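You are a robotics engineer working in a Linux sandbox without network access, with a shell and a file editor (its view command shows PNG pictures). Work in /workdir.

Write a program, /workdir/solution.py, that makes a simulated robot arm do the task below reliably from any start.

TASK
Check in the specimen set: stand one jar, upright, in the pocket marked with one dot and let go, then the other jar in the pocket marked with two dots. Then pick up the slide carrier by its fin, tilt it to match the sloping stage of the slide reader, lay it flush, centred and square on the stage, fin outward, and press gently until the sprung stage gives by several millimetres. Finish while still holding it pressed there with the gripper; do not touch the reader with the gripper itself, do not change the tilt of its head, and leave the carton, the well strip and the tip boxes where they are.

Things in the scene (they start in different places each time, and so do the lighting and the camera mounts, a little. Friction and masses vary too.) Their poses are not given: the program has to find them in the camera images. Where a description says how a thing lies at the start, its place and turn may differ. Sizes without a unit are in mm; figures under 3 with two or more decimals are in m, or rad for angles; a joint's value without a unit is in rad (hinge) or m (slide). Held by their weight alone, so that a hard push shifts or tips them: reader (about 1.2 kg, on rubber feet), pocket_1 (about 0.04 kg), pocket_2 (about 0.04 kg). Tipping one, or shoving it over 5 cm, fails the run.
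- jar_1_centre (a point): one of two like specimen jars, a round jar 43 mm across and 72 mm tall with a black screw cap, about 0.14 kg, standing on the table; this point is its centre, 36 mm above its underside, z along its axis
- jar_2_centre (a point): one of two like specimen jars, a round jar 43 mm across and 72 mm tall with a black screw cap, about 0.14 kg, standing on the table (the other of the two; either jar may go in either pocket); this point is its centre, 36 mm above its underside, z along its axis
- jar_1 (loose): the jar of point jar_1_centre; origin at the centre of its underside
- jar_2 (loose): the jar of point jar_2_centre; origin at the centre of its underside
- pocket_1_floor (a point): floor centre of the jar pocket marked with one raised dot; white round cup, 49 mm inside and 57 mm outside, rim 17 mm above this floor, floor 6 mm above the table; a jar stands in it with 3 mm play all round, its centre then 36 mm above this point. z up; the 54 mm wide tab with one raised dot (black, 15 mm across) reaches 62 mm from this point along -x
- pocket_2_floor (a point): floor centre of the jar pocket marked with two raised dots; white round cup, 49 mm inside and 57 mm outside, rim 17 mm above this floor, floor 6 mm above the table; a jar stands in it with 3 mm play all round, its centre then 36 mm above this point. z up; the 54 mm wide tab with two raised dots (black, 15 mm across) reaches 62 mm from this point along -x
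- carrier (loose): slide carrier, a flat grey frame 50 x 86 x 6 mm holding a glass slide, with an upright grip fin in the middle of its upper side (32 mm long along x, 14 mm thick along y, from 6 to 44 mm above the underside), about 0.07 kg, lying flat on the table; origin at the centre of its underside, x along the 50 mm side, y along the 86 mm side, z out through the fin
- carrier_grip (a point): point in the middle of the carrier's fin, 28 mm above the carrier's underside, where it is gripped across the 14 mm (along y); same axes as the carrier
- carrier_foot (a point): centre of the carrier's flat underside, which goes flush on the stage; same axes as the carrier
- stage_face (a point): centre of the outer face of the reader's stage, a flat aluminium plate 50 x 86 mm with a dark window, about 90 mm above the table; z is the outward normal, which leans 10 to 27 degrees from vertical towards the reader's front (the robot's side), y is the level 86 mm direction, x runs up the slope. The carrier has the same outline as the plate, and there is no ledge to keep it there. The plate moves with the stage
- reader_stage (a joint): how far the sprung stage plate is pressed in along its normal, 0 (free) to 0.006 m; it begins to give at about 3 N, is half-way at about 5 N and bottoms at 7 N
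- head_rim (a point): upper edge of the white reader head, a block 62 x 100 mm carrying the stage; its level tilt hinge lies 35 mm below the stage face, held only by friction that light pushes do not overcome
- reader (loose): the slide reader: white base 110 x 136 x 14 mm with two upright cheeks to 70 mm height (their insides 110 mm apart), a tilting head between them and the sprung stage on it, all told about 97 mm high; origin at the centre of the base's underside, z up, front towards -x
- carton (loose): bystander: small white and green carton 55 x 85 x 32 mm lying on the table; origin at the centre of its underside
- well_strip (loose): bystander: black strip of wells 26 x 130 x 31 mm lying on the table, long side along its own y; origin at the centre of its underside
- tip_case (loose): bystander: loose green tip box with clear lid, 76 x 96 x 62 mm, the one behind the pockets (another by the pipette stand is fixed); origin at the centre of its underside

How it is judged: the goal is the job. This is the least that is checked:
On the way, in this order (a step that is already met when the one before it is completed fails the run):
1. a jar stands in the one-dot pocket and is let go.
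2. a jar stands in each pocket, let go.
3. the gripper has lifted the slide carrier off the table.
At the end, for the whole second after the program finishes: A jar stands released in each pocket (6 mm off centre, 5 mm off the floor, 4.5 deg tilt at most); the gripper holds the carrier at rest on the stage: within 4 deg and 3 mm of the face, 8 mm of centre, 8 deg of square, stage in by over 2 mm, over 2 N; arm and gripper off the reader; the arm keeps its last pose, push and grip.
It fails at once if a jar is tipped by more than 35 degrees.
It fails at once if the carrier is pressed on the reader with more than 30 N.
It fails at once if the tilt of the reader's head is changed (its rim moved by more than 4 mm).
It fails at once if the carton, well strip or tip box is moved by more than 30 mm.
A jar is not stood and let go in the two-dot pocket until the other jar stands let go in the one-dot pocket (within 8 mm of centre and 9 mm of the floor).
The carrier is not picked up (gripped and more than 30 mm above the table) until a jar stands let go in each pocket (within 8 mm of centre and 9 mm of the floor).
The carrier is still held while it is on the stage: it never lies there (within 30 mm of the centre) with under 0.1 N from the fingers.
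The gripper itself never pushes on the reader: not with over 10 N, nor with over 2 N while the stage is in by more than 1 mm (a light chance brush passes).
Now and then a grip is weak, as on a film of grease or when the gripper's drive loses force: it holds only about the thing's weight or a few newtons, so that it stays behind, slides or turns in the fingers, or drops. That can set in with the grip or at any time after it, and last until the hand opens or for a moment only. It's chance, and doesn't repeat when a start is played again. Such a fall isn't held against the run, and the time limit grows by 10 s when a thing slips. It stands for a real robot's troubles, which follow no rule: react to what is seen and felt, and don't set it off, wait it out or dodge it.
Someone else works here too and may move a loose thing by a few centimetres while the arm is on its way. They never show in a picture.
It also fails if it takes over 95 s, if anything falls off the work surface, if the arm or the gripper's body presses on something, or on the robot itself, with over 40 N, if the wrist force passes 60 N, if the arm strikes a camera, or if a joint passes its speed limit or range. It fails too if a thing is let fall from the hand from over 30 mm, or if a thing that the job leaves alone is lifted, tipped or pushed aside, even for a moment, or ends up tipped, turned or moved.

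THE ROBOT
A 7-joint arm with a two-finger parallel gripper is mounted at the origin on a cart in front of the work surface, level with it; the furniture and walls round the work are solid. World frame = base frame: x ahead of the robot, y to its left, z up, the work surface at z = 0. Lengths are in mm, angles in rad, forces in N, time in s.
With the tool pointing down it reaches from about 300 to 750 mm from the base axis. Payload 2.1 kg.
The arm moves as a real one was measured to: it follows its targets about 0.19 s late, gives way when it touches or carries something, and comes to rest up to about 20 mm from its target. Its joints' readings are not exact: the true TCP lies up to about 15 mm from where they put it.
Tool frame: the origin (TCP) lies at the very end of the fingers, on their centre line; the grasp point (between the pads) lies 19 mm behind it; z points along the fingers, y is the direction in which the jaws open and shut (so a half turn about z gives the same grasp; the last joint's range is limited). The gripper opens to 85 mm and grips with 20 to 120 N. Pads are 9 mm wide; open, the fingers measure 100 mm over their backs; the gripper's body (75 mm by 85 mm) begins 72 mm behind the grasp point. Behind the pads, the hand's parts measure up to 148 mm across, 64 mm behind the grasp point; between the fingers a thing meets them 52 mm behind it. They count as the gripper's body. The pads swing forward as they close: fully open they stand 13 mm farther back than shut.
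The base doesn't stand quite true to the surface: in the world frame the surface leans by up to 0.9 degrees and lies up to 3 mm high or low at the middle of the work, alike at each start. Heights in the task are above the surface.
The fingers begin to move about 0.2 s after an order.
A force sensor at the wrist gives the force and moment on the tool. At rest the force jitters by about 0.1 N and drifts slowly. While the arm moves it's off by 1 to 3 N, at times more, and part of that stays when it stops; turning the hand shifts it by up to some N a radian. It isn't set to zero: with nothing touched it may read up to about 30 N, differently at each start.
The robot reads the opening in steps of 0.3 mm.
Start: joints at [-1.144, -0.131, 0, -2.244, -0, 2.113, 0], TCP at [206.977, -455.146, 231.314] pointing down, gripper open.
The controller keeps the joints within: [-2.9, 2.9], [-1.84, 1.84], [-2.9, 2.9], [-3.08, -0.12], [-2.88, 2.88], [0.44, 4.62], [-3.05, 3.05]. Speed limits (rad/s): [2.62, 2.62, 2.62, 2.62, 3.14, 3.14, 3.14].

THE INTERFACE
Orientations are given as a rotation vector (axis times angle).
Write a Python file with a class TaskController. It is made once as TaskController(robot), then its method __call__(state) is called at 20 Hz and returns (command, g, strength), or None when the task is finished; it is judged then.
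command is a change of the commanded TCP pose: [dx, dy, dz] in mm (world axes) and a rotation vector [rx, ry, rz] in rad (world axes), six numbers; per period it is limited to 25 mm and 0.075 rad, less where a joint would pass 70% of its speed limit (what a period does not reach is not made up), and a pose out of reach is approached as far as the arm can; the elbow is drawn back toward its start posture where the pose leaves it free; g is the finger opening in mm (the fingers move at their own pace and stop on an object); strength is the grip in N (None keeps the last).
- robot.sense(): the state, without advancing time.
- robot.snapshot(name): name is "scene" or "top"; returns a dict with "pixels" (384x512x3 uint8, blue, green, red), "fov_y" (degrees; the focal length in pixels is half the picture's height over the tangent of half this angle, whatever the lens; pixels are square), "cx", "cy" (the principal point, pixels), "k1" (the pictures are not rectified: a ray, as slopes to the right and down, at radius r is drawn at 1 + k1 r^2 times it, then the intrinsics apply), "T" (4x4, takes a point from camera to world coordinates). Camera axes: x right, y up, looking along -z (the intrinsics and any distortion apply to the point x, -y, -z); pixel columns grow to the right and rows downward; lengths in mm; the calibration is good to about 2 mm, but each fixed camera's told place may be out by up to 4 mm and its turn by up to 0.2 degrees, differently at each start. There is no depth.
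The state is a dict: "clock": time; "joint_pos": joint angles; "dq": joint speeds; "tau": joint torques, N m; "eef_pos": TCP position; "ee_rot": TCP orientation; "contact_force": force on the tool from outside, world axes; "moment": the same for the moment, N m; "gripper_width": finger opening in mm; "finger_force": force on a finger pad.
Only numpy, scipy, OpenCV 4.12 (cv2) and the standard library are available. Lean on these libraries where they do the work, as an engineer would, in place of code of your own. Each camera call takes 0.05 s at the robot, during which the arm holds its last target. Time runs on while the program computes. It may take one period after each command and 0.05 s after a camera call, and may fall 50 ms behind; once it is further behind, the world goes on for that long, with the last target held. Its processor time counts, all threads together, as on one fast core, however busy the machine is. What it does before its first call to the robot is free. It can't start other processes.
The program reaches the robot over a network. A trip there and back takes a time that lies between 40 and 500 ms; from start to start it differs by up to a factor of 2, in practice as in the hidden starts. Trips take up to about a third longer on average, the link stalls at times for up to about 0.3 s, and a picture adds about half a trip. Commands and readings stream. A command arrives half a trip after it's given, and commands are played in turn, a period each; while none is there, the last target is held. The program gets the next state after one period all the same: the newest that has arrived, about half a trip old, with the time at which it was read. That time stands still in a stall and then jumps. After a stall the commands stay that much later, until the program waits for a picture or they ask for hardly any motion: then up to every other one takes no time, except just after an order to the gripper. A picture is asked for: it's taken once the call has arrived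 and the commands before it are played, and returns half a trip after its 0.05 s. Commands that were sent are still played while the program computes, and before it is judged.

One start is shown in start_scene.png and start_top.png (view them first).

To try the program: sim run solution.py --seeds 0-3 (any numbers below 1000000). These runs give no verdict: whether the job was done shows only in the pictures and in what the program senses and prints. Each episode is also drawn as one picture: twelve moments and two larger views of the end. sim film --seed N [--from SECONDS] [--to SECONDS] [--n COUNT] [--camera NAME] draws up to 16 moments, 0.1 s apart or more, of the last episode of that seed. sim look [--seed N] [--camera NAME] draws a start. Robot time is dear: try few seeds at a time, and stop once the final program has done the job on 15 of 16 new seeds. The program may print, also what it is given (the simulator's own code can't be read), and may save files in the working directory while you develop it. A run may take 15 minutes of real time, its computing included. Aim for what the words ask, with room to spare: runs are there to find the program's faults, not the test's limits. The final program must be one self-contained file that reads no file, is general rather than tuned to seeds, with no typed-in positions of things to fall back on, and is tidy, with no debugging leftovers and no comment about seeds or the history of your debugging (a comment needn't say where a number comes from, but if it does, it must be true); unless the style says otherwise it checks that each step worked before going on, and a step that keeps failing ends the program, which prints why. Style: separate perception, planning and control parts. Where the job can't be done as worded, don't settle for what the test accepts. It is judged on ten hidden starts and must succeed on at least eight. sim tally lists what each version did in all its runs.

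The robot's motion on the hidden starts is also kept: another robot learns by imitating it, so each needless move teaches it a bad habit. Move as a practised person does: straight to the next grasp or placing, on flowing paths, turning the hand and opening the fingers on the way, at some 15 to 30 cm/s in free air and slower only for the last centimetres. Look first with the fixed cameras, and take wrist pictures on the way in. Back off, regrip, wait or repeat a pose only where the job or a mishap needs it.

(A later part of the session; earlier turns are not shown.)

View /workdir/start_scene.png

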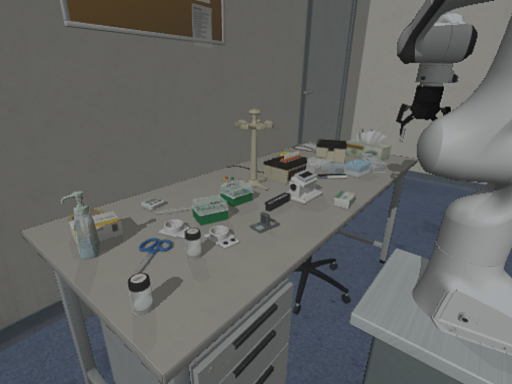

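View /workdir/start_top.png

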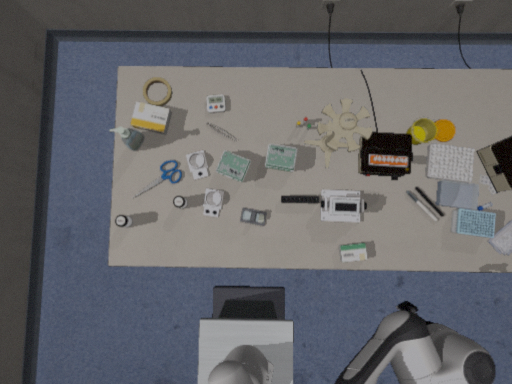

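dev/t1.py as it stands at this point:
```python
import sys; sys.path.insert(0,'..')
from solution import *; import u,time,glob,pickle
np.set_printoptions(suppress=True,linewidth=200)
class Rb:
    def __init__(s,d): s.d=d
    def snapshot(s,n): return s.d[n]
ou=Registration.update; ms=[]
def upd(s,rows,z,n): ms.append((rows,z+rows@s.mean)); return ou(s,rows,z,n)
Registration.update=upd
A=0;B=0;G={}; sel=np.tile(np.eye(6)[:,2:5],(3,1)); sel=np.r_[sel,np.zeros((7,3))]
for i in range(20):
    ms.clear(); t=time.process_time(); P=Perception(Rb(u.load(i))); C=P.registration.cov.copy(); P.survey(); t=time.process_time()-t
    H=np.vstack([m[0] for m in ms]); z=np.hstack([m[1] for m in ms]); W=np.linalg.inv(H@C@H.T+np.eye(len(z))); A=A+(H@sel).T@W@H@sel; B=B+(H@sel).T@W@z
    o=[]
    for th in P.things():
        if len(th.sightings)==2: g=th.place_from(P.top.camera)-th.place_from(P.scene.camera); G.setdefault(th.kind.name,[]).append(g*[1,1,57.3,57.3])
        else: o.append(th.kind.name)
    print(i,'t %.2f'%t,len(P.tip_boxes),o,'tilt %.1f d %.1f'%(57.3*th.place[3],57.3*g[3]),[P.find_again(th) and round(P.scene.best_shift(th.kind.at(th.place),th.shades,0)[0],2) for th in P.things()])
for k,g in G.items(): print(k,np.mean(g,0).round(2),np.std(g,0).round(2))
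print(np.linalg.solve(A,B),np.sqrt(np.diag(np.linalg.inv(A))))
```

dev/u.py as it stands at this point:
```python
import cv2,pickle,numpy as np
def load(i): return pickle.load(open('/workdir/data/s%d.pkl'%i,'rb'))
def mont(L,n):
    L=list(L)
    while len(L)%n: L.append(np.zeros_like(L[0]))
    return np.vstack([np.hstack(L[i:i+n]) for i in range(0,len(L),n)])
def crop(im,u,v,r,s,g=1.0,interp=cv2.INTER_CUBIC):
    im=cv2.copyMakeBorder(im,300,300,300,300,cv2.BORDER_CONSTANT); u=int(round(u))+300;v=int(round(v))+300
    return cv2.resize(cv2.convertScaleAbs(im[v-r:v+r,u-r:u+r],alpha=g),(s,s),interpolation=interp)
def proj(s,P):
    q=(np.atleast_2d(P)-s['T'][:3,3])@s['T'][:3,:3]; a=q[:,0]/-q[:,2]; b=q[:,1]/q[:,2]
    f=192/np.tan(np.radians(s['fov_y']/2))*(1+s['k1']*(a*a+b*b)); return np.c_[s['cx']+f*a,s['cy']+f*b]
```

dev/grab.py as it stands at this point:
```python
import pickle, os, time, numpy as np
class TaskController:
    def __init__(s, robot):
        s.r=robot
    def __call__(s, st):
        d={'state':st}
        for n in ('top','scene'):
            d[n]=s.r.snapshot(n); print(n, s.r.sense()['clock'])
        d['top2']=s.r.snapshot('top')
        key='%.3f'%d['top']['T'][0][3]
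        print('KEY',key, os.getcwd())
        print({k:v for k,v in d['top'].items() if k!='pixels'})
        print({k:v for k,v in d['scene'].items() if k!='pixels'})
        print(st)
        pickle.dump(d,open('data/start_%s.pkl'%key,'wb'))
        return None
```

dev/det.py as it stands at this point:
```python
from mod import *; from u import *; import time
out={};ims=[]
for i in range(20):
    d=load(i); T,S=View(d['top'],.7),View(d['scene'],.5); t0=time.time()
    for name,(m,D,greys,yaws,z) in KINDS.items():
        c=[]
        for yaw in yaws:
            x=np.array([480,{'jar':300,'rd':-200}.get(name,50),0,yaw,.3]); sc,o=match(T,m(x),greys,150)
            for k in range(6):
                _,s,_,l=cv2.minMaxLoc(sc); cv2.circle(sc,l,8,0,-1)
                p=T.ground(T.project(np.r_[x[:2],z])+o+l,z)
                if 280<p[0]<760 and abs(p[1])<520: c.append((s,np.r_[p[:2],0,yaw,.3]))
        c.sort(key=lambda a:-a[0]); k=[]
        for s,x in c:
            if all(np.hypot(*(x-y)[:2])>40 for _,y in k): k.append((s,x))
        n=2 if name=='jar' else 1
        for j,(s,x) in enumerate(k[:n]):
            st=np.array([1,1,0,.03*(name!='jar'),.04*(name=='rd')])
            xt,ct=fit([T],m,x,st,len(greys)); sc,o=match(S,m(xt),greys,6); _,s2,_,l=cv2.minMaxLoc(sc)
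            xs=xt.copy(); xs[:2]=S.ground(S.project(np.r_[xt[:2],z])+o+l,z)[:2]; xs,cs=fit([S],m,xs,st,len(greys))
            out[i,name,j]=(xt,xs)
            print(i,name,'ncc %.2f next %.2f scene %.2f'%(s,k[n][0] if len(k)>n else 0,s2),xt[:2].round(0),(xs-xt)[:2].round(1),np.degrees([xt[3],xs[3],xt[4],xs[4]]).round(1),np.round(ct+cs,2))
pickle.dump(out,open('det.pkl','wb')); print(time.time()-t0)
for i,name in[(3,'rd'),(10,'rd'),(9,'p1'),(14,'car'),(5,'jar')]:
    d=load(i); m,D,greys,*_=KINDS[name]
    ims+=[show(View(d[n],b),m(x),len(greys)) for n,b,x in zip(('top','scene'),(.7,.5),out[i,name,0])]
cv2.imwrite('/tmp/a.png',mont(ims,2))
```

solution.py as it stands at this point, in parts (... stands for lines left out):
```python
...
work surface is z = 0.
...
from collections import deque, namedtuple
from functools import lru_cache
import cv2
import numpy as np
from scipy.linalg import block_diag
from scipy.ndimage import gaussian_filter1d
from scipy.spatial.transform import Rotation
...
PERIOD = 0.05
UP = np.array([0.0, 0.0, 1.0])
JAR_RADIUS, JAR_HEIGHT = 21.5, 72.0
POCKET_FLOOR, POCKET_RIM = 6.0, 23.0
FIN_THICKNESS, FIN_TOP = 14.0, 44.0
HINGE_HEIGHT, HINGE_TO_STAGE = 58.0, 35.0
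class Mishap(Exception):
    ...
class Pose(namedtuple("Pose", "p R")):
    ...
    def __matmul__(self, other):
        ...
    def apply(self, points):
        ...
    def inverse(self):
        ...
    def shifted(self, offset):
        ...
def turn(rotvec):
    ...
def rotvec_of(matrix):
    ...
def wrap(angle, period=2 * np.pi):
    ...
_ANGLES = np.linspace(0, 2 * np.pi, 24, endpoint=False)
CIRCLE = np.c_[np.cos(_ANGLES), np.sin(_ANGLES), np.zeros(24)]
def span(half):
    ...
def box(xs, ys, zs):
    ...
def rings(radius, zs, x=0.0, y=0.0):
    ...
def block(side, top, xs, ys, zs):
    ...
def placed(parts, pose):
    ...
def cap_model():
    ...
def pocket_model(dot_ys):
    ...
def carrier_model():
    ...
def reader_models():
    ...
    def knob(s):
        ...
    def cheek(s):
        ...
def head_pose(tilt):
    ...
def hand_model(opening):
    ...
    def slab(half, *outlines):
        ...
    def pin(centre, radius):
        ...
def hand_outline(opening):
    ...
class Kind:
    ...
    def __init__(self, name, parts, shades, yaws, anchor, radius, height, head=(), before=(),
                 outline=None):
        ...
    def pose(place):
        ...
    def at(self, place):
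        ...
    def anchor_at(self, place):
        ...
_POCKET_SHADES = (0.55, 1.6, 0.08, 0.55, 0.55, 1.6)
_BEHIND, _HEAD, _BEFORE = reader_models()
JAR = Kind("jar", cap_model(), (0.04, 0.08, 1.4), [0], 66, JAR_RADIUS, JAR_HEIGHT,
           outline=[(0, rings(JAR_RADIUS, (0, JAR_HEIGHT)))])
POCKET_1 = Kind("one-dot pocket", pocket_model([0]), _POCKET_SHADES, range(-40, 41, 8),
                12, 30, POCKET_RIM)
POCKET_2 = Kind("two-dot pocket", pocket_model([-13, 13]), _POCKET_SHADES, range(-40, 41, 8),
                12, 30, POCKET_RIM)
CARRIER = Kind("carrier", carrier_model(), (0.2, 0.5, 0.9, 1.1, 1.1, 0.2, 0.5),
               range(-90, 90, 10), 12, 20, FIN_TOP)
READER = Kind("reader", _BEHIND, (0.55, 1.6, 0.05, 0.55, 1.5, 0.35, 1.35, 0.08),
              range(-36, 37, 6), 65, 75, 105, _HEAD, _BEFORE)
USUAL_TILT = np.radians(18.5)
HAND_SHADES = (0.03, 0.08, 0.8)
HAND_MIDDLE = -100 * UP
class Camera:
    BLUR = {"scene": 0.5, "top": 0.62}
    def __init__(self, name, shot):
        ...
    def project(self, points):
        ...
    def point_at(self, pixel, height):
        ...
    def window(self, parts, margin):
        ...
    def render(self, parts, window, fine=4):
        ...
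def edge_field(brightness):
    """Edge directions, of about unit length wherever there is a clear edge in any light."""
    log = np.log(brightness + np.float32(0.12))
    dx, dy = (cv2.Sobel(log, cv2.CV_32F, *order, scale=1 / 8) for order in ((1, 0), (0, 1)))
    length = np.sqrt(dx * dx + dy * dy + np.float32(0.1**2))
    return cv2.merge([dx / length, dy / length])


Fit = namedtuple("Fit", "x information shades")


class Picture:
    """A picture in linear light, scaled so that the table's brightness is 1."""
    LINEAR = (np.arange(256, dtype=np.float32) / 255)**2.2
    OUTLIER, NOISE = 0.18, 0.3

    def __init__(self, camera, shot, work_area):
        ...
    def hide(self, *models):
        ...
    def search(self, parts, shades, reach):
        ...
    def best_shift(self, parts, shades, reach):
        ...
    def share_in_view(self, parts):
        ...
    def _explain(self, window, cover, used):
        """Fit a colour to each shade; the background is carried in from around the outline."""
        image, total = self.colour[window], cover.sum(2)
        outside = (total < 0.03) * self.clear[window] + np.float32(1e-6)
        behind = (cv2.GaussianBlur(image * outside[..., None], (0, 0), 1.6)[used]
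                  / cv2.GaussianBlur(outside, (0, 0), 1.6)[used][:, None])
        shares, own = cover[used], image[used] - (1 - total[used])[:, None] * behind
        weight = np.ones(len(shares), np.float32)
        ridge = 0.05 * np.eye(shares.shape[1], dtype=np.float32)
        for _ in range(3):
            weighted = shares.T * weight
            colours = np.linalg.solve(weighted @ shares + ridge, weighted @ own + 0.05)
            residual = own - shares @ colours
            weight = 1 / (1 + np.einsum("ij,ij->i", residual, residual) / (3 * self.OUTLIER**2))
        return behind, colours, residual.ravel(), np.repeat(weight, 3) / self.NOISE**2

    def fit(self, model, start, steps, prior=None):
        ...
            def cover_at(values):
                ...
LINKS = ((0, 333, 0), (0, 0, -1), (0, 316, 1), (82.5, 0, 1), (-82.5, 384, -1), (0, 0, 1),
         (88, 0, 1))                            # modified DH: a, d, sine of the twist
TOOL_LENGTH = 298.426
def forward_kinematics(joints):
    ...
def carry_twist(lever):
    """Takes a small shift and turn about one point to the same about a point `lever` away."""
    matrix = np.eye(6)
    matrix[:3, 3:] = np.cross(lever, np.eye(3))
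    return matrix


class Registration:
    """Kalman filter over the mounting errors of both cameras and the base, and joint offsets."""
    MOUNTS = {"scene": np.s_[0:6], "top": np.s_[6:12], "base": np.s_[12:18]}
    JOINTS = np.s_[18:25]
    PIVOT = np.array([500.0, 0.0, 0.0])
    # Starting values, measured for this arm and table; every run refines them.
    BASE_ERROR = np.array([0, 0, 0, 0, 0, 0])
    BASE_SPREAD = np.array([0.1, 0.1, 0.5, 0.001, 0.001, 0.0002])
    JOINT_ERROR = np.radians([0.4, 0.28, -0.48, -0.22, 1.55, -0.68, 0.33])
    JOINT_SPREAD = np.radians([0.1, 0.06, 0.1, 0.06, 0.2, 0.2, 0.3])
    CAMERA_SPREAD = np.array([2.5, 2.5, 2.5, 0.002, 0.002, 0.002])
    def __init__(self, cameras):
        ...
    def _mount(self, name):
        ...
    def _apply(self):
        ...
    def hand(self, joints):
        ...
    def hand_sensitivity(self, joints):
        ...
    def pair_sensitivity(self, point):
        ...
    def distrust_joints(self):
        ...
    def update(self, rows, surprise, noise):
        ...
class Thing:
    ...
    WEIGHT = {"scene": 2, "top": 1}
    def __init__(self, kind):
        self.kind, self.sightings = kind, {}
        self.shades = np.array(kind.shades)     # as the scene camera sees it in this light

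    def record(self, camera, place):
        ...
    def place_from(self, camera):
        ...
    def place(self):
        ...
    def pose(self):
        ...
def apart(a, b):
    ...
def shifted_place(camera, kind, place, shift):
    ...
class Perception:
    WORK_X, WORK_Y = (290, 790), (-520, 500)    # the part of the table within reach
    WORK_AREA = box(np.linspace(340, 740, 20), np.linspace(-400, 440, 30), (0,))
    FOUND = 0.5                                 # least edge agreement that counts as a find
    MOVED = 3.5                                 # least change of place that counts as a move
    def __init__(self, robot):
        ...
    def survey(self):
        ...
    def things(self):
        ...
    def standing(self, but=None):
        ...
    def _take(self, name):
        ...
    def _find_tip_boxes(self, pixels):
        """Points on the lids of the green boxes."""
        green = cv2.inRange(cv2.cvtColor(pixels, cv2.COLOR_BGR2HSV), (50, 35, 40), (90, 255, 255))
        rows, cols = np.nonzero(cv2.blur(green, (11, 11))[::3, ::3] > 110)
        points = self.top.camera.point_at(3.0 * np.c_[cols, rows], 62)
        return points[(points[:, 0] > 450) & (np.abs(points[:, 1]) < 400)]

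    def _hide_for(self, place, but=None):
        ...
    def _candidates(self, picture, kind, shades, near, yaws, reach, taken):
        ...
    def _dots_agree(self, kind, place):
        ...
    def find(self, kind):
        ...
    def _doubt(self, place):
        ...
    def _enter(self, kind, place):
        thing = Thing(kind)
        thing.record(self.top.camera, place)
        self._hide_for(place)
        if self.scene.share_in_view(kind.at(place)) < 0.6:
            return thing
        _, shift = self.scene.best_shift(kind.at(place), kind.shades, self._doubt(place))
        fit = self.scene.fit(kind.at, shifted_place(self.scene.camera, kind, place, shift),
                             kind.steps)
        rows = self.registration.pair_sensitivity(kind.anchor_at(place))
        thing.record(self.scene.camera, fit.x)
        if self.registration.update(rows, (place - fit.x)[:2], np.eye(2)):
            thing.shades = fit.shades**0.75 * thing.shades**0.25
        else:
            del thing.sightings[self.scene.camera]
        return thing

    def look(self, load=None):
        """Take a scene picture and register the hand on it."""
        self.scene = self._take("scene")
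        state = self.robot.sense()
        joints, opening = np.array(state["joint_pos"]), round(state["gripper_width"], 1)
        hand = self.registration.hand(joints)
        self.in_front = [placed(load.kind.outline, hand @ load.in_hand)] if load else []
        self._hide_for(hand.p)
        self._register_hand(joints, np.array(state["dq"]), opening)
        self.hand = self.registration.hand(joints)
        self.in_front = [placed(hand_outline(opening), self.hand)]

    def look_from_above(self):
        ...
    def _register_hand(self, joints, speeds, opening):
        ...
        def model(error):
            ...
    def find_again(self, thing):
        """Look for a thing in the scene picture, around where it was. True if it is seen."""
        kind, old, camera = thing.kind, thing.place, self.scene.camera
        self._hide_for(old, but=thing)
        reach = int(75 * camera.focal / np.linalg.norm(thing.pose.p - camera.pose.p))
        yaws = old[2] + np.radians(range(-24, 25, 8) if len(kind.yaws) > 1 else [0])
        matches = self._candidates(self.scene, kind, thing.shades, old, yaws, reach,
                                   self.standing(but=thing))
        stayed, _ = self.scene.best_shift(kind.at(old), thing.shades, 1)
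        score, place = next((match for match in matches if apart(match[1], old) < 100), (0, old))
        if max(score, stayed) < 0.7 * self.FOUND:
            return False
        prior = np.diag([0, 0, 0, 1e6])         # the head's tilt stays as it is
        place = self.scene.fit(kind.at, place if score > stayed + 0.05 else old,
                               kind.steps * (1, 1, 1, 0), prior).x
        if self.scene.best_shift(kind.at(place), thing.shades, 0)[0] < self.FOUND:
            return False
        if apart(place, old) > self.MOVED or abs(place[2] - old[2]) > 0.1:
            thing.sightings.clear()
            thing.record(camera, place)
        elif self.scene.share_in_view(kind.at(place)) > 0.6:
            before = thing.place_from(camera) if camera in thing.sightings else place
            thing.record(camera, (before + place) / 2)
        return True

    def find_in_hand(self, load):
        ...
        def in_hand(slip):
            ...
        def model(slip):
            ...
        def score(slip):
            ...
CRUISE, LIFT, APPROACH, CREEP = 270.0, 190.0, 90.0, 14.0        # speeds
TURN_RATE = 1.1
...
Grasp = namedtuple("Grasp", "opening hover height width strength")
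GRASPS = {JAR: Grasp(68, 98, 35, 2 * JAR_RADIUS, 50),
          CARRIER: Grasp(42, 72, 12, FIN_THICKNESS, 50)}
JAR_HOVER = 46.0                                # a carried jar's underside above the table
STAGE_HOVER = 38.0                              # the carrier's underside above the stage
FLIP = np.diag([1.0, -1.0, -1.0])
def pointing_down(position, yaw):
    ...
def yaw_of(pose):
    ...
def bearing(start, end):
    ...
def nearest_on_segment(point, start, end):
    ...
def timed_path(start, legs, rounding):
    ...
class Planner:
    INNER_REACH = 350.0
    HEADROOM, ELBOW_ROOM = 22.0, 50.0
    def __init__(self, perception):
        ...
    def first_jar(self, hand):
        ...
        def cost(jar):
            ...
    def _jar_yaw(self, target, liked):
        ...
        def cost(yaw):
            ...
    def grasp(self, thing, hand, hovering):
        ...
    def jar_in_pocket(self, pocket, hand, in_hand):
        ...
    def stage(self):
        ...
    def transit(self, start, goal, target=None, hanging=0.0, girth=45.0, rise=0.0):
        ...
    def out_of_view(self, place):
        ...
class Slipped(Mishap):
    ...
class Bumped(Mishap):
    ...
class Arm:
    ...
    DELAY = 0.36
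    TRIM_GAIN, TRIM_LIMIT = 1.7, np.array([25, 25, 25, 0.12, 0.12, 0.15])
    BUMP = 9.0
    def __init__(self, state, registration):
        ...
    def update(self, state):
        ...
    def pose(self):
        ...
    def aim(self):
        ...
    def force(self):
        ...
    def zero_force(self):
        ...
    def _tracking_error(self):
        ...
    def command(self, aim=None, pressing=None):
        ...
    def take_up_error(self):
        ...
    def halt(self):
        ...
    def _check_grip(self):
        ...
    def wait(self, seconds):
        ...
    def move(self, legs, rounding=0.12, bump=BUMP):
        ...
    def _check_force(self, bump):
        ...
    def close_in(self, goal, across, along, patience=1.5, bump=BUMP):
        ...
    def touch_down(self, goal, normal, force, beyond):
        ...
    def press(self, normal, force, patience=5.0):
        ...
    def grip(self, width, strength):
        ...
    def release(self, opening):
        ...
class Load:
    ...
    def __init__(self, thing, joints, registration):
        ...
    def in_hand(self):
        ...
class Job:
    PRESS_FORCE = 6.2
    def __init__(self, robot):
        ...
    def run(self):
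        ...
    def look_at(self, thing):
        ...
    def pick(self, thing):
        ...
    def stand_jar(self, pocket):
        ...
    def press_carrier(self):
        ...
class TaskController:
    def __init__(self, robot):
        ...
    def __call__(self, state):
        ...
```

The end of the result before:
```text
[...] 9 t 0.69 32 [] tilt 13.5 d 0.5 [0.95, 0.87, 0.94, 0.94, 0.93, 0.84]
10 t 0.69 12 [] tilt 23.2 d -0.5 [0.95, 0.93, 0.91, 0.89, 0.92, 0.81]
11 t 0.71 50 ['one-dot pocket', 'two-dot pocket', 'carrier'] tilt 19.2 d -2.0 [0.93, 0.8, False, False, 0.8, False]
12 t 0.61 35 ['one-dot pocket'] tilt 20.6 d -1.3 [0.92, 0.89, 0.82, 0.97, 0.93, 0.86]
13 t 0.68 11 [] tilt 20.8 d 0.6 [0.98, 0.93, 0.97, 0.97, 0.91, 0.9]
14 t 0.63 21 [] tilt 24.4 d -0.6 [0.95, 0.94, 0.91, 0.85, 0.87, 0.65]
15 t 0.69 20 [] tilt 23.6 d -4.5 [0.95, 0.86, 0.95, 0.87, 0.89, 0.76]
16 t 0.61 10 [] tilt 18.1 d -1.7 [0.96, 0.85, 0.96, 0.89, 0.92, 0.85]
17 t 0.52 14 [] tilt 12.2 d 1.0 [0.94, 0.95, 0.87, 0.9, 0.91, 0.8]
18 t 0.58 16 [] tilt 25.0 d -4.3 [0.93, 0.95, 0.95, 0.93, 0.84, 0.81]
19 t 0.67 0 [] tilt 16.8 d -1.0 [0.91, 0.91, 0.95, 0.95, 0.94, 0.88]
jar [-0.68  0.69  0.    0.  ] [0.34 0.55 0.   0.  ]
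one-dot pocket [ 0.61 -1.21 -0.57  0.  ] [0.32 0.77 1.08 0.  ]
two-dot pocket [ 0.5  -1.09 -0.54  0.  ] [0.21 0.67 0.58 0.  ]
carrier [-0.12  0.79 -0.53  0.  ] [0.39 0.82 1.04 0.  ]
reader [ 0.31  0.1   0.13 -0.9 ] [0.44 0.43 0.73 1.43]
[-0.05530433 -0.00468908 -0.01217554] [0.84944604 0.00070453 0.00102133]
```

```bash
cd /workdir/dev; export OMP_NUM_THREADS=1 OPENBLAS_NUM_THREADS=1
sed -i 's/BASE_ERROR = np.array(\[0, 0, 0, 0, 0, 0\])/BASE_ERROR = np.array([0, 0, 0, -0.0047, -0.012, 0])/' ../solution.py
python3 t1.py | tail -26
cat > v.py <<'E'
import sys; sys.path.insert(0,'..')
from solution import *; import u,time,glob,pickle
np.set_printoptions(suppress=True,linewidth=200,precision=2)
class Rb:
    def __init__(s,d): s.d=d
    def snapshot(s,n): return s.d[n]
def show(pic,parts,size=320):
    win=pic.camera.window(parts,6); C=pic.camera.render(parts,win); use=(C.sum(2)>.004)&(pic.clear[win]>0); bg,col,r,w=pic._explain(win,C,use)
    img=pic.colour[win]; p=img.copy(); p[use]-=r.reshape(-1,3); o=[]
    for a in((img/2.1)**.45*255,(p.clip(0)/2.1)**.45*255*np.where(pic.clear[win][...,None]>0,1,(.5,.5,1.3)),128+160*(img-p)):
        n=max(a.shape[:2]); b=np.zeros((n,n,3),np.uint8); b[:a.shape[0],:a.shape[1]]=np.clip(a,0,255); o.append(cv2.resize(b,(size,size),interpolation=cv2.INTER_CUBIC))
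    return np.hstack(o)
E
cat > t2.py <<'E'
from v import *
ims=[]
for i,k in[(15,5),(18,5),(11,5),(11,2),(11,3)]:
    P=Perception(Rb(u.load(i))); P.survey(); th=P.things()[k]; P._hide_for(th.place,th)
    for pic in(P.top,P.scene):
        pl=th.place_from(pic.camera) if pic.camera in th.sightings else th.place
        f=pic.fit(th.kind.at,pl,th.kind.steps); print(i,k,pl*[1,1,57.3,57.3],f.x*[1,1,57.3,57.3],f.shades,np.sqrt(np.diag(np.linalg.pinv(f.information)))*[1,1,57.3,57.3],pic.best_shift(th.kind.at(f.x),f.shades,0)[0])
        ims.append(show(pic,th.kind.at(f.x)))
cv2.imwrite('/tmp/a.png',u.mont(ims,2))
for i in (3,7,19,8,5):
    d=u.load(i)['top']; c=u.proj(d,[690,-103,62])[0].astype(int); print(np.percentile(d['pixels'][c[1]-8:c[1]+8,c[0]-10:c[0]+10].reshape(-1,3),[25,50,75],axis=0).ravel(), d['pixels'][250,200])
E
python3 t2.py
```

View /tmp/a.png

```text
0 t 0.67 30 [] tilt 13.6 d 0.6 [0.95, 0.92, 0.97, 0.96, 0.93, 0.84]
1 t 0.74 38 [] tilt 18.0 d 0.2 [0.91, 0.97, 0.92, 0.84, 0.85, 0.75]
2 t 0.76 14 ['one-dot pocket'] tilt 18.5 d -0.3 [0.94, 0.97, 0.7, 0.84, 0.75, 0.79]
3 t 0.70 3 [] tilt 11.7 d 0.7 [0.93, 0.95, 0.93, 0.96, 0.93, 0.9]
4 t 0.66 44 [] tilt 18.8 d -0.5 [0.97, 0.91, 0.94, 0.97, 0.82, 0.81]
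5 t 0.69 42 [] tilt 17.5 d -0.1 [0.94, 0.97, 0.94, 0.95, 0.94, 0.81]
6 t 0.60 25 [] tilt 23.0 d -0.3 [0.93, 0.93, 0.93, 0.96, 0.86, 0.78]
7 t 0.69 0 [] tilt 16.3 d 1.6 [0.93, 0.95, 0.95, 0.95, 0.92, 0.74]
8 t 0.65 34 [] tilt 20.0 d -1.2 [0.88, 0.93, 0.93, 0.96, 0.89, 0.87]
9 t 0.66 32 [] tilt 14.1 d 1.3 [0.96, 0.89, 0.94, 0.94, 0.93, 0.84]
10 t 0.62 12 [] tilt 24.2 d 0.1 [0.94, 0.94, 0.91, 0.9, 0.91, 0.8]
11 t 0.68 50 ['two-dot pocket', 'carrier'] tilt 19.8 d -0.5 [0.94, 0.79, 0.6, False, 0.81, False]
12 t 0.61 35 ['one-dot pocket'] tilt 21.0 d -0.2 [0.91, 0.89, 0.8, 0.96, 0.94, 0.85]
13 t 0.66 11 [] tilt 21.5 d 1.9 [0.98, 0.93, 0.98, 0.98, 0.91, 0.9]
14 t 0.70 21 [] tilt 25.2 d -0.2 [0.96, 0.95, 0.92, 0.86, 0.86, 0.65]
15 t 0.70 20 [] tilt 23.5 d -4.5 [0.95, 0.85, 0.94, 0.86, 0.9, 0.76]
16 t 0.73 10 [] tilt 18.5 d -1.3 [0.97, 0.86, 0.96, 0.89, 0.91, 0.86]
17 t 0.75 14 [] tilt 13.2 d 1.0 [0.95, 0.94, 0.87, 0.92, 0.92, 0.81]
18 t 0.73 16 [] tilt 25.2 d -3.6 [0.92, 0.95, 0.95, 0.93, 0.84, 0.8]
19 t 0.70 0 [] tilt 17.7 d -0.9 [0.9, 0.92, 0.95, 0.95, 0.93, 0.88]
jar [-0.05  0.26  0.    0.  ] [0.36 0.46 0.   0.  ]
one-dot pocket [ 0.09 -0.34  0.14  0.  ] [0.43 0.67 0.99 0.  ]
two-dot pocket [ 0.2  -0.25  0.1   0.  ] [0.29 0.64 0.67 0.  ]
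carrier [-0.06  0.19 -0.4   0.  ] [0.39 0.74 0.87 0.  ]
reader [-0.07 -0.16  0.2  -0.31] [0.42 0.28 0.54 1.51]
[ 0.12934898 -0.00520308 -0.01281681] [0.84336853 0.00069952 0.00101317]
15 5 [ 561.46 -350.52   -4.27   20.48] [ 561.63 -350.53   -4.26   20.82] [0.02 1.17 0.11 0.55 1.09 0.91 1.06 0.1 ] [0.16 0.12 0.19 0.34] 0.861413836479187
15 5 [ 561.85 -350.07   -4.7    25.  ] [ 561.23 -349.29   -4.74   24.3 ] [0.31 1.31 0.02 0.37 0.76 0.32 1.15 0.02] [0.19 0.26 0.25 0.3 ] 0.7602251172065735
18 5 [ 569.6  -285.63  -19.55   22.79] [ 569.77 -285.74  -19.55   23.12] [0.04 1.61 0.02 0.39 1.37 0.96 1.18 0.02] [0.1  0.09 0.13 0.23] 0.8937126994132996
18 5 [ 570.09 -285.37  -19.72   26.4 ] [ 570.15 -285.47  -19.85   26.53] [0.45 1.47 0.06 0.38 0.93 0.26 1.26 0.07] [0.17 0.21 0.24 0.25] 0.8115972280502319
11 5 [ 486.23 -283.07    5.66   19.46] [ 486.25 -283.04    5.88   19.48] [0.32 1.36 0.02 1.3  1.25 1.2  0.98 0.02] [0.17 0.12 0.18 0.39] 0.7977898716926575
11 5 [ 486.19 -283.48    7.62   19.96] [ 487.83 -284.68    8.45   21.5 ] [1.06 0.51 0.03 1.14 1.25 0.87 1.05 0.02] [0.27 0.4  0.27 0.51] 0.4239804744720459
11 2 [603.24 128.31   0.31  18.5 ] [603.24 128.41   0.84  18.5 ] [0.02 1.49 0.02 0.02 0.02 1.55] [0.11 0.13 0.26 0.  ] 0.6408299803733826
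11 2 [604.03 131.03   3.87  18.5 ] [603.91 130.47   3.06  18.5 ] [0.84 1.49 0.04 0.86 0.81 1.23] [0.24 0.38 0.61 0.  ] 0.674553632736206
11 3 [549.74 -29.31  13.51  18.5 ] [549.49 -29.12  13.73  18.5 ] [0.02 1.43 0.02 0.3  0.02 1.5 ] [0.16 0.23 0.33 0.  ] 0.6641004681587219
11 3 [549.74 -29.31  13.51  18.5 ] [549.14 -26.72  15.14  18.5 ] [0.93 1.44 0.02 0.96 0.88 1.43] [0.26 0.49 0.66 0.  ] 0.6852753162384033
[145. 155. 135. 148. 157. 139. 155. 161. 148.] [148 152 157]
[111.  118.  105.  113.5 120.  108.  119.  123.  116. ] [136 142 147]
[133.  141.  122.  136.  143.  125.5 143.  146.  137. ] [140 145 151]
[129.  136.  115.  133.  138.  121.5 140.  142.  133. ] [151 164 174]
[125. 133. 112. 127. 135. 116. 133. 137. 127.] [151 159 168]
```

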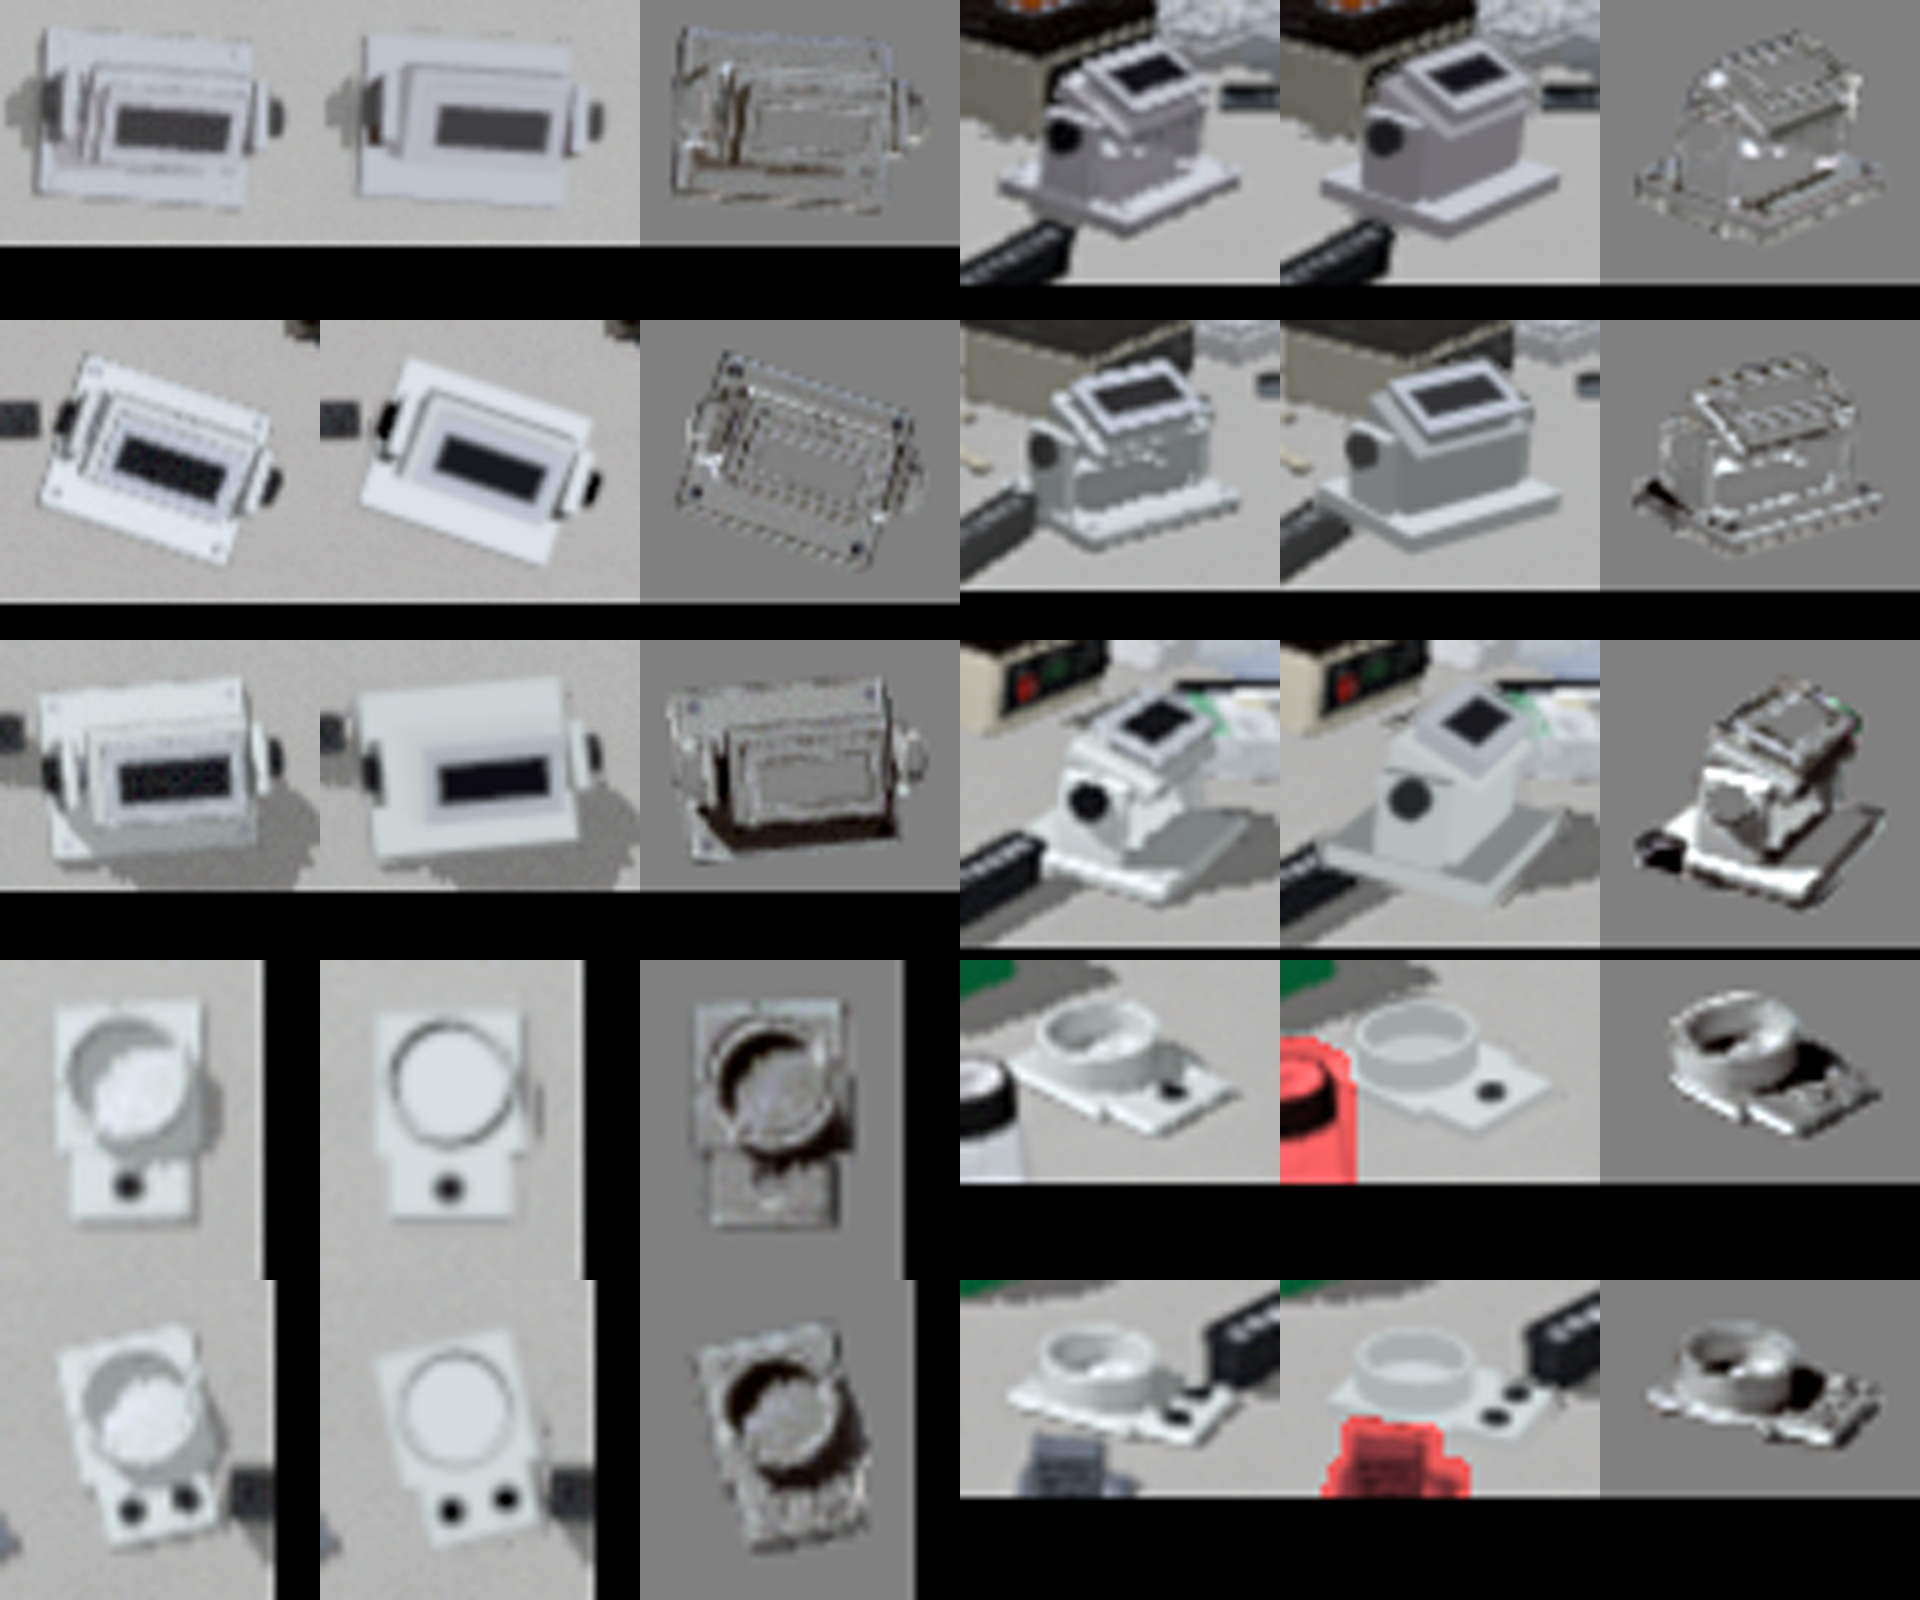

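```bash
cd /workdir; sim run dev/grab.py --seeds 20-43 > /tmp/g.txt; awk '/^seed/{s=$2; sub(":","",s)} /KEY/{print "mv data/start_"$2".pkl data/s"s".pkl"}' /tmp/g.txt | sh
cd dev; export OMP_NUM_THREADS=1 OPENBLAS_NUM_THREADS=1
cat > ed.py <<'E'
class Ed:
    def __enter__(e): e.s=open('/workdir/solution.py').read(); return e
    def __call__(e,a,b):
        assert e.s.count(a)==1,(e.s.count(a),a); e.s=e.s.replace(a,b)
    def between(e,a,b,t):
        assert e.s.count(a)==1,a; i=e.s.index(a); j=e.s.index(b,i) if b else len(e.s); e.s=e.s[:i]+t+e.s[j:]
    def __exit__(e,t,*_):
        if t is None: open('/workdir/solution.py','w').write(e.s)
E
python3 - <<'E'
from ed import *
with Ed() as r:
    r("        return behind, colours, residual.ravel()","""        black = cover @ (colours.mean(1) < self.BLACK).astype(np.float32)
        weight *= np.where(cv2.dilate(black, np.ones((3, 3)))[used] > 0.3, 1, self.PALE_WEIGHT)
        return behind, colours, residual.ravel()""")
    r("    OUTLIER, NOISE = 0.18, 0.3\n","    OUTLIER, NOISE = 0.18, 0.3\n    BLACK, PALE_WEIGHT = 0.2, 0.3               # shadows mislead on pale parts, not on black ones\n")
    r.between("        green = cv2.inRange","        points = self.top","""        _, green, red = cv2.split(cv2.blur(pixels.astype(np.float32), (5, 5)))
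        lids = cv2.morphologyEx(np.uint8(green > 1.06 * red), cv2.MORPH_OPEN, np.ones((9, 9)))
        rows, cols = np.nonzero(lids[::3, ::3])
""")
    r("points[(points[:, 0] > 450) & (np.abs(points[:, 1]) < 400)]","points[(np.abs(points[:, :2] - (680, 0)) < (230, 380)).all(1)]")
    r.between("        _, shift = self.scene.best_shift(kind.at(place), kind.shades, self._doubt(place))\n        fit","    def look(self",'''        camera, start = self.scene.camera, place
        if self._doubt(place) > 2:
            _, shift = self.scene.best_shift(kind.at(place), kind.shades, self._doubt(place))
            start = shifted_place(camera, kind, place, shift)
        prior = np.diag(np.array([10, 10, 0.004 if kind is READER else 0.01, 0.025])**-2.0)
        fit = self.scene.fit(kind.at, start, kind.steps, prior)
        shades = fit.shades**0.75 * thing.shades**0.25
        clarity, _ = self.scene.best_shift(kind.at(fit.x), shades, 0)
        rows = self.registration.pair_sensitivity(kind.anchor_at(place))
        noise = np.eye(2) * (0.8 + 3 * max(0, 0.85 - clarity))**2
        if self.registration.update(rows, (place - fit.x)[:2], noise, lambda: thing.record(camera, fit.x)):
            thing.shades, thing.clarity = shades, np.clip(clarity, 0.4, thing.clarity)
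        return thing

''')
    r("        if self.registration.update(rows, (place - fit.x)[:2], noise, lambda: thing.record(camera, fit.x)):\n            thing.shades, thing.clarity = shades, np.clip(clarity, 0.4, thing.clarity)\n",
      "        thing.record(camera, fit.x)\n        if self.registration.update(rows, (place - fit.x)[:2], noise):\n            thing.shades, thing.clarity = shades, np.clip(clarity, 0.4, thing.clarity)\n        else:\n            del thing.sightings[camera]\n")
    r("sees it in this light\n","sees it in this light\n        self.clarity = 0.75                     # the edge agreement to expect there\n")
    r("if max(score, stayed) < 0.7 * self.FOUND:","if max(score, stayed) < 0.5 * thing.clarity:")
    r("thing.shades, 0)[0] < self.FOUND:","thing.shades, 0)[0] < 0.65 * thing.clarity:")
E
sed -i 's/range(20)/range(44)/; s/^A=0;B=0/Picture.PALE_WEIGHT=float(sys.argv[1]); Picture.OUTLIER=float(sys.argv[2]); A=0;B=0/' t1.py
for a in "1 .18" ".3 .18" ".1 .18" ".3 .35"; do python3 t1.py $a > "/tmp/o_$a" 2>&1 & done; wait; tail -n 6 /tmp/o_*; cat "/tmp/o_.3 .35"
```

```text
==> /tmp/o_.1 .18 <==
jar [-0.07  0.2   0.    0.  ] [0.33 0.34 0.   0.  ]
one-dot pocket [ 0.05 -0.16 -0.    0.  ] [0.47 0.5  0.19 0.  ]
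two-dot pocket [ 0.1  -0.23 -0.    0.  ] [0.36 0.43 0.27 0.  ]
carrier [-0.04 -0.02 -0.11  0.  ] [0.41 0.58 0.31 0.  ]
reader [ 0.05 -0.08  0.06  0.28] [0.38 0.35 0.08 0.83]
[ 0.11547454 -0.00522947 -0.01204486] [0.56853363 0.00047087 0.00068052]

==> /tmp/o_.3 .18 <==
jar [-0.08  0.21  0.    0.  ] [0.32 0.35 0.   0.  ]
one-dot pocket [ 0.1  -0.22  0.04  0.  ] [0.44 0.43 0.28 0.  ]
two-dot pocket [ 0.09 -0.32 -0.1   0.  ] [0.34 0.5  0.38 0.  ]
carrier [-0.09  0.1  -0.07  0.  ] [0.43 0.59 0.34 0.  ]
reader [ 0.12 -0.08  0.07  0.39] [0.47 0.36 0.1  0.97]
[ 0.15992707 -0.00538519 -0.01241888] [0.5685673  0.00047088 0.00068037]

==> /tmp/o_.3 .35 <==
jar [-0.08  0.23  0.    0.  ] [0.32 0.36 0.   0.  ]
one-dot pocket [ 0.06 -0.24  0.04  0.  ] [0.45 0.44 0.36 0.  ]
two-dot pocket [ 0.04 -0.31 -0.12  0.  ] [0.39 0.55 0.46 0.  ]
carrier [-0.03  0.06 -0.09  0.  ] [0.47 0.62 0.38 0.  ]
reader [ 0.13 -0.09  0.1   0.37] [0.51 0.35 0.16 0.97]
[ 0.16489786 -0.00551609 -0.01231839] [0.56857506 0.00047088 0.00068038]

==> /tmp/o_1 .18 <==
jar [-0.08  0.21  0.    0.  ] [0.33 0.36 0.   0.  ]
one-dot pocket [ 0.17 -0.35  0.16  0.  ] [0.46 0.51 0.3  0.  ]
two-dot pocket [ 0.07 -0.33  0.    0.  ] [0.41 0.56 0.49 0.  ]
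carrier [-0.13  0.19  0.01  0.  ] [0.45 0.58 0.47 0.  ]
reader [ 0.08 -0.06  0.08  0.2 ] [0.71 0.45 0.16 1.69]
[ 0.14564259 -0.00538345 -0.01270207] [0.56858445 0.00047088 0.00068018]
/workdir/dev/../solution.py:269: RuntimeWarning: invalid value encountered in cast
  hull = hull.astype(np.int32)
0 t 0.70 105 [] tilt 13.7 d 0.7 [0.95, 0.93, 0.97, 0.96, 0.93, 0.84]
1 t 0.77 90 [] tilt 17.6 d -1.2 [0.92, 0.97, 0.93, 0.84, 0.86, 0.73]
2 t 0.90 86 [] tilt 18.2 d 0.3 [0.93, 0.96, 0.83, 0.85, 0.75, 0.79]
3 t 0.83 92 [] tilt 11.8 d 0.6 [0.93, 0.95, 0.93, 0.97, 0.95, 0.9]
4 t 0.79 90 [] tilt 18.9 d 0.0 [0.97, 0.91, 0.94, 0.97, 0.83, 0.81]
5 t 0.75 89 [] tilt 17.5 d 0.3 [0.94, 0.97, 0.94, 0.96, 0.94, 0.81]
6 t 0.76 89 [] tilt 23.3 d 0.2 [0.93, 0.93, 0.93, 0.96, 0.86, 0.78]
7 t 0.74 78 [] tilt 16.7 d 0.8 [0.93, 0.96, 0.95, 0.95, 0.92, 0.73]
8 t 0.75 89 [] tilt 20.4 d 0.8 [0.89, 0.93, 0.93, 0.95, 0.9, 0.88]
9 t 0.70 93 [] tilt 14.2 d 0.5 [0.96, 0.9, 0.95, 0.94, 0.94, 0.84]
10 t 0.65 91 [] tilt 24.4 d -0.0 [0.94, 0.94, 0.91, 0.9, 0.91, 0.8]
11 t 0.68 109 ['carrier'] tilt 16.7 d 1.8 [0.95, 0.8, 0.51, 0.62, 0.82, 0.44]
12 t 0.61 94 ['one-dot pocket'] tilt 21.3 d 0.5 [0.91, 0.89, 0.8, 0.96, 0.94, 0.85]
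13 t 0.64 89 [] tilt 21.3 d 0.9 [0.98, 0.93, 0.98, 0.97, 0.91, 0.9]
14 t 0.74 90 [] tilt 25.5 d -0.9 [0.95, 0.95, 0.92, 0.88, 0.87, 0.63]
15 t 0.73 86 [] tilt 24.7 d -1.4 [0.95, 0.86, 0.94, 0.87, 0.9, 0.78]
16 t 0.82 90 [] tilt 18.6 d -0.3 [0.97, 0.86, 0.97, 0.89, 0.93, 0.86]
17 t 0.76 75 [] tilt 12.8 d 1.2 [0.95, 0.94, 0.87, 0.92, 0.91, 0.81]
18 t 0.74 96 [] tilt 24.9 d -1.7 [0.92, 0.95, 0.96, 0.94, 0.82, 0.81]
19 t 0.80 69 [] tilt 17.9 d -0.5 [0.91, 0.92, 0.95, 0.95, 0.94, 0.88]
20 t 0.81 118 [] tilt 17.3 d -0.6 [0.92, 0.9, 0.7, 0.76, 0.84, 0.56]
21 t 0.75 77 [] tilt 18.4 d -1.1 [0.96, 0.96, 0.92, 0.92, 0.91, 0.68]
22 t 0.83 73 [] tilt 17.1 d 0.8 [0.93, 0.93, 0.95, 0.94, 0.98, 0.92]
23 t 0.88 85 [] tilt 26.6 d 0.1 [0.97, 0.91, 0.76, 0.76, 0.79, 0.68]
24 t 0.82 76 ['two-dot pocket'] tilt 17.8 d 0.1 [0.97, 0.92, 0.93, 0.77, 0.93, 0.86]
25 t 0.83 82 [] tilt 14.7 d 1.1 [0.94, 0.86, 0.82, 0.86, 0.9, 0.78]
26 t 0.84 95 [] tilt 23.5 d 0.7 [0.92, 0.92, 0.99, 0.97, 0.94, 0.89]
27 t 0.83 91 [] tilt 21.8 d -0.2 [0.97, 0.94, 0.92, 0.94, 0.94, 0.74]
28 t 0.79 88 [] tilt 21.9 d 1.3 [0.91, 0.92, 0.92, 0.93, 0.87, 0.72]
29 t 0.80 83 [] tilt 12.6 d 0.3 [0.94, 0.96, 0.97, 0.96, 0.95, 0.89]
30 t 0.83 125 [] tilt 21.1 d 1.5 [0.96, 0.94, 0.7, 0.77, 0.83, 0.7]
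31 t 0.77 93 [] tilt 19.1 d 1.3 [0.88, 0.91, 0.87, 0.93, 0.91, 0.81]
32 t 0.78 96 [] tilt 15.6 d -0.0 [0.95, 0.95, 0.88, 0.95, 0.93, 0.87]
33 t 0.75 94 [] tilt 18.2 d 0.8 [0.9, 0.93, 0.87, 0.9, 0.87, 0.79]
34 t 0.76 47 [] tilt 22.5 d 2.5 [0.94, 0.89, 0.93, 0.96, 0.92, 0.84]
35 t 0.73 88 ['two-dot pocket'] tilt 12.0 d 3.0 [0.87, 0.99, 0.92, 0.62, 0.9, 0.88]
36 t 0.88 87 [] tilt 19.7 d 0.2 [0.97, 0.93, 0.97, 0.95, 0.94, 0.82]
37 t 0.82 102 [] tilt 21.5 d 1.1 [0.97, 0.87, 0.94, 0.95, 0.94, 0.88]
38 t 0.77 90 [] tilt 23.2 d 0.2 [0.97, 0.93, 0.99, 0.95, 0.95, 0.8]
39 t 0.74 92 [] tilt 19.8 d 0.6 [0.86, 0.91, 0.96, 0.97, 0.9, 0.87]
40 t 0.86 82 [] tilt 20.9 d -0.4 [0.88, 0.94, 0.98, 0.87, 0.88, 0.82]
41 t 0.77 78 [] tilt 19.6 d 0.7 [0.95, 0.87, 0.97, 0.98, 0.87, 0.83]
42 t 0.68 78 [] tilt 12.5 d 1.3 [0.97, 0.91, 0.91, 0.95, 0.94, 0.77]
43 t 0.74 79 ['one-dot pocket'] tilt 18.7 d -1.5 [0.87, 0.94, 0.75, 0.95, 0.88, 0.88]
jar [-0.08  0.23  0.    0.  ] [0.32 0.36 0.   0.  ]
one-dot pocket [ 0.06 -0.24  0.04  0.  ] [0.45 0.44 0.36 0.  ]
two-dot pocket [ 0.04 -0.31 -0.12  0.  ] [0.39 0.55 0.46 0.  ]
carrier [-0.03  0.06 -0.09  0.  ] [0.47 0.62 0.38 0.  ]
reader [ 0.13 -0.09  0.1   0.37] [0.51 0.35 0.16 0.97]
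[ 0.16489786 -0.00551609 -0.01231839] [0.56857506 0.00047088 0.00068038]
```

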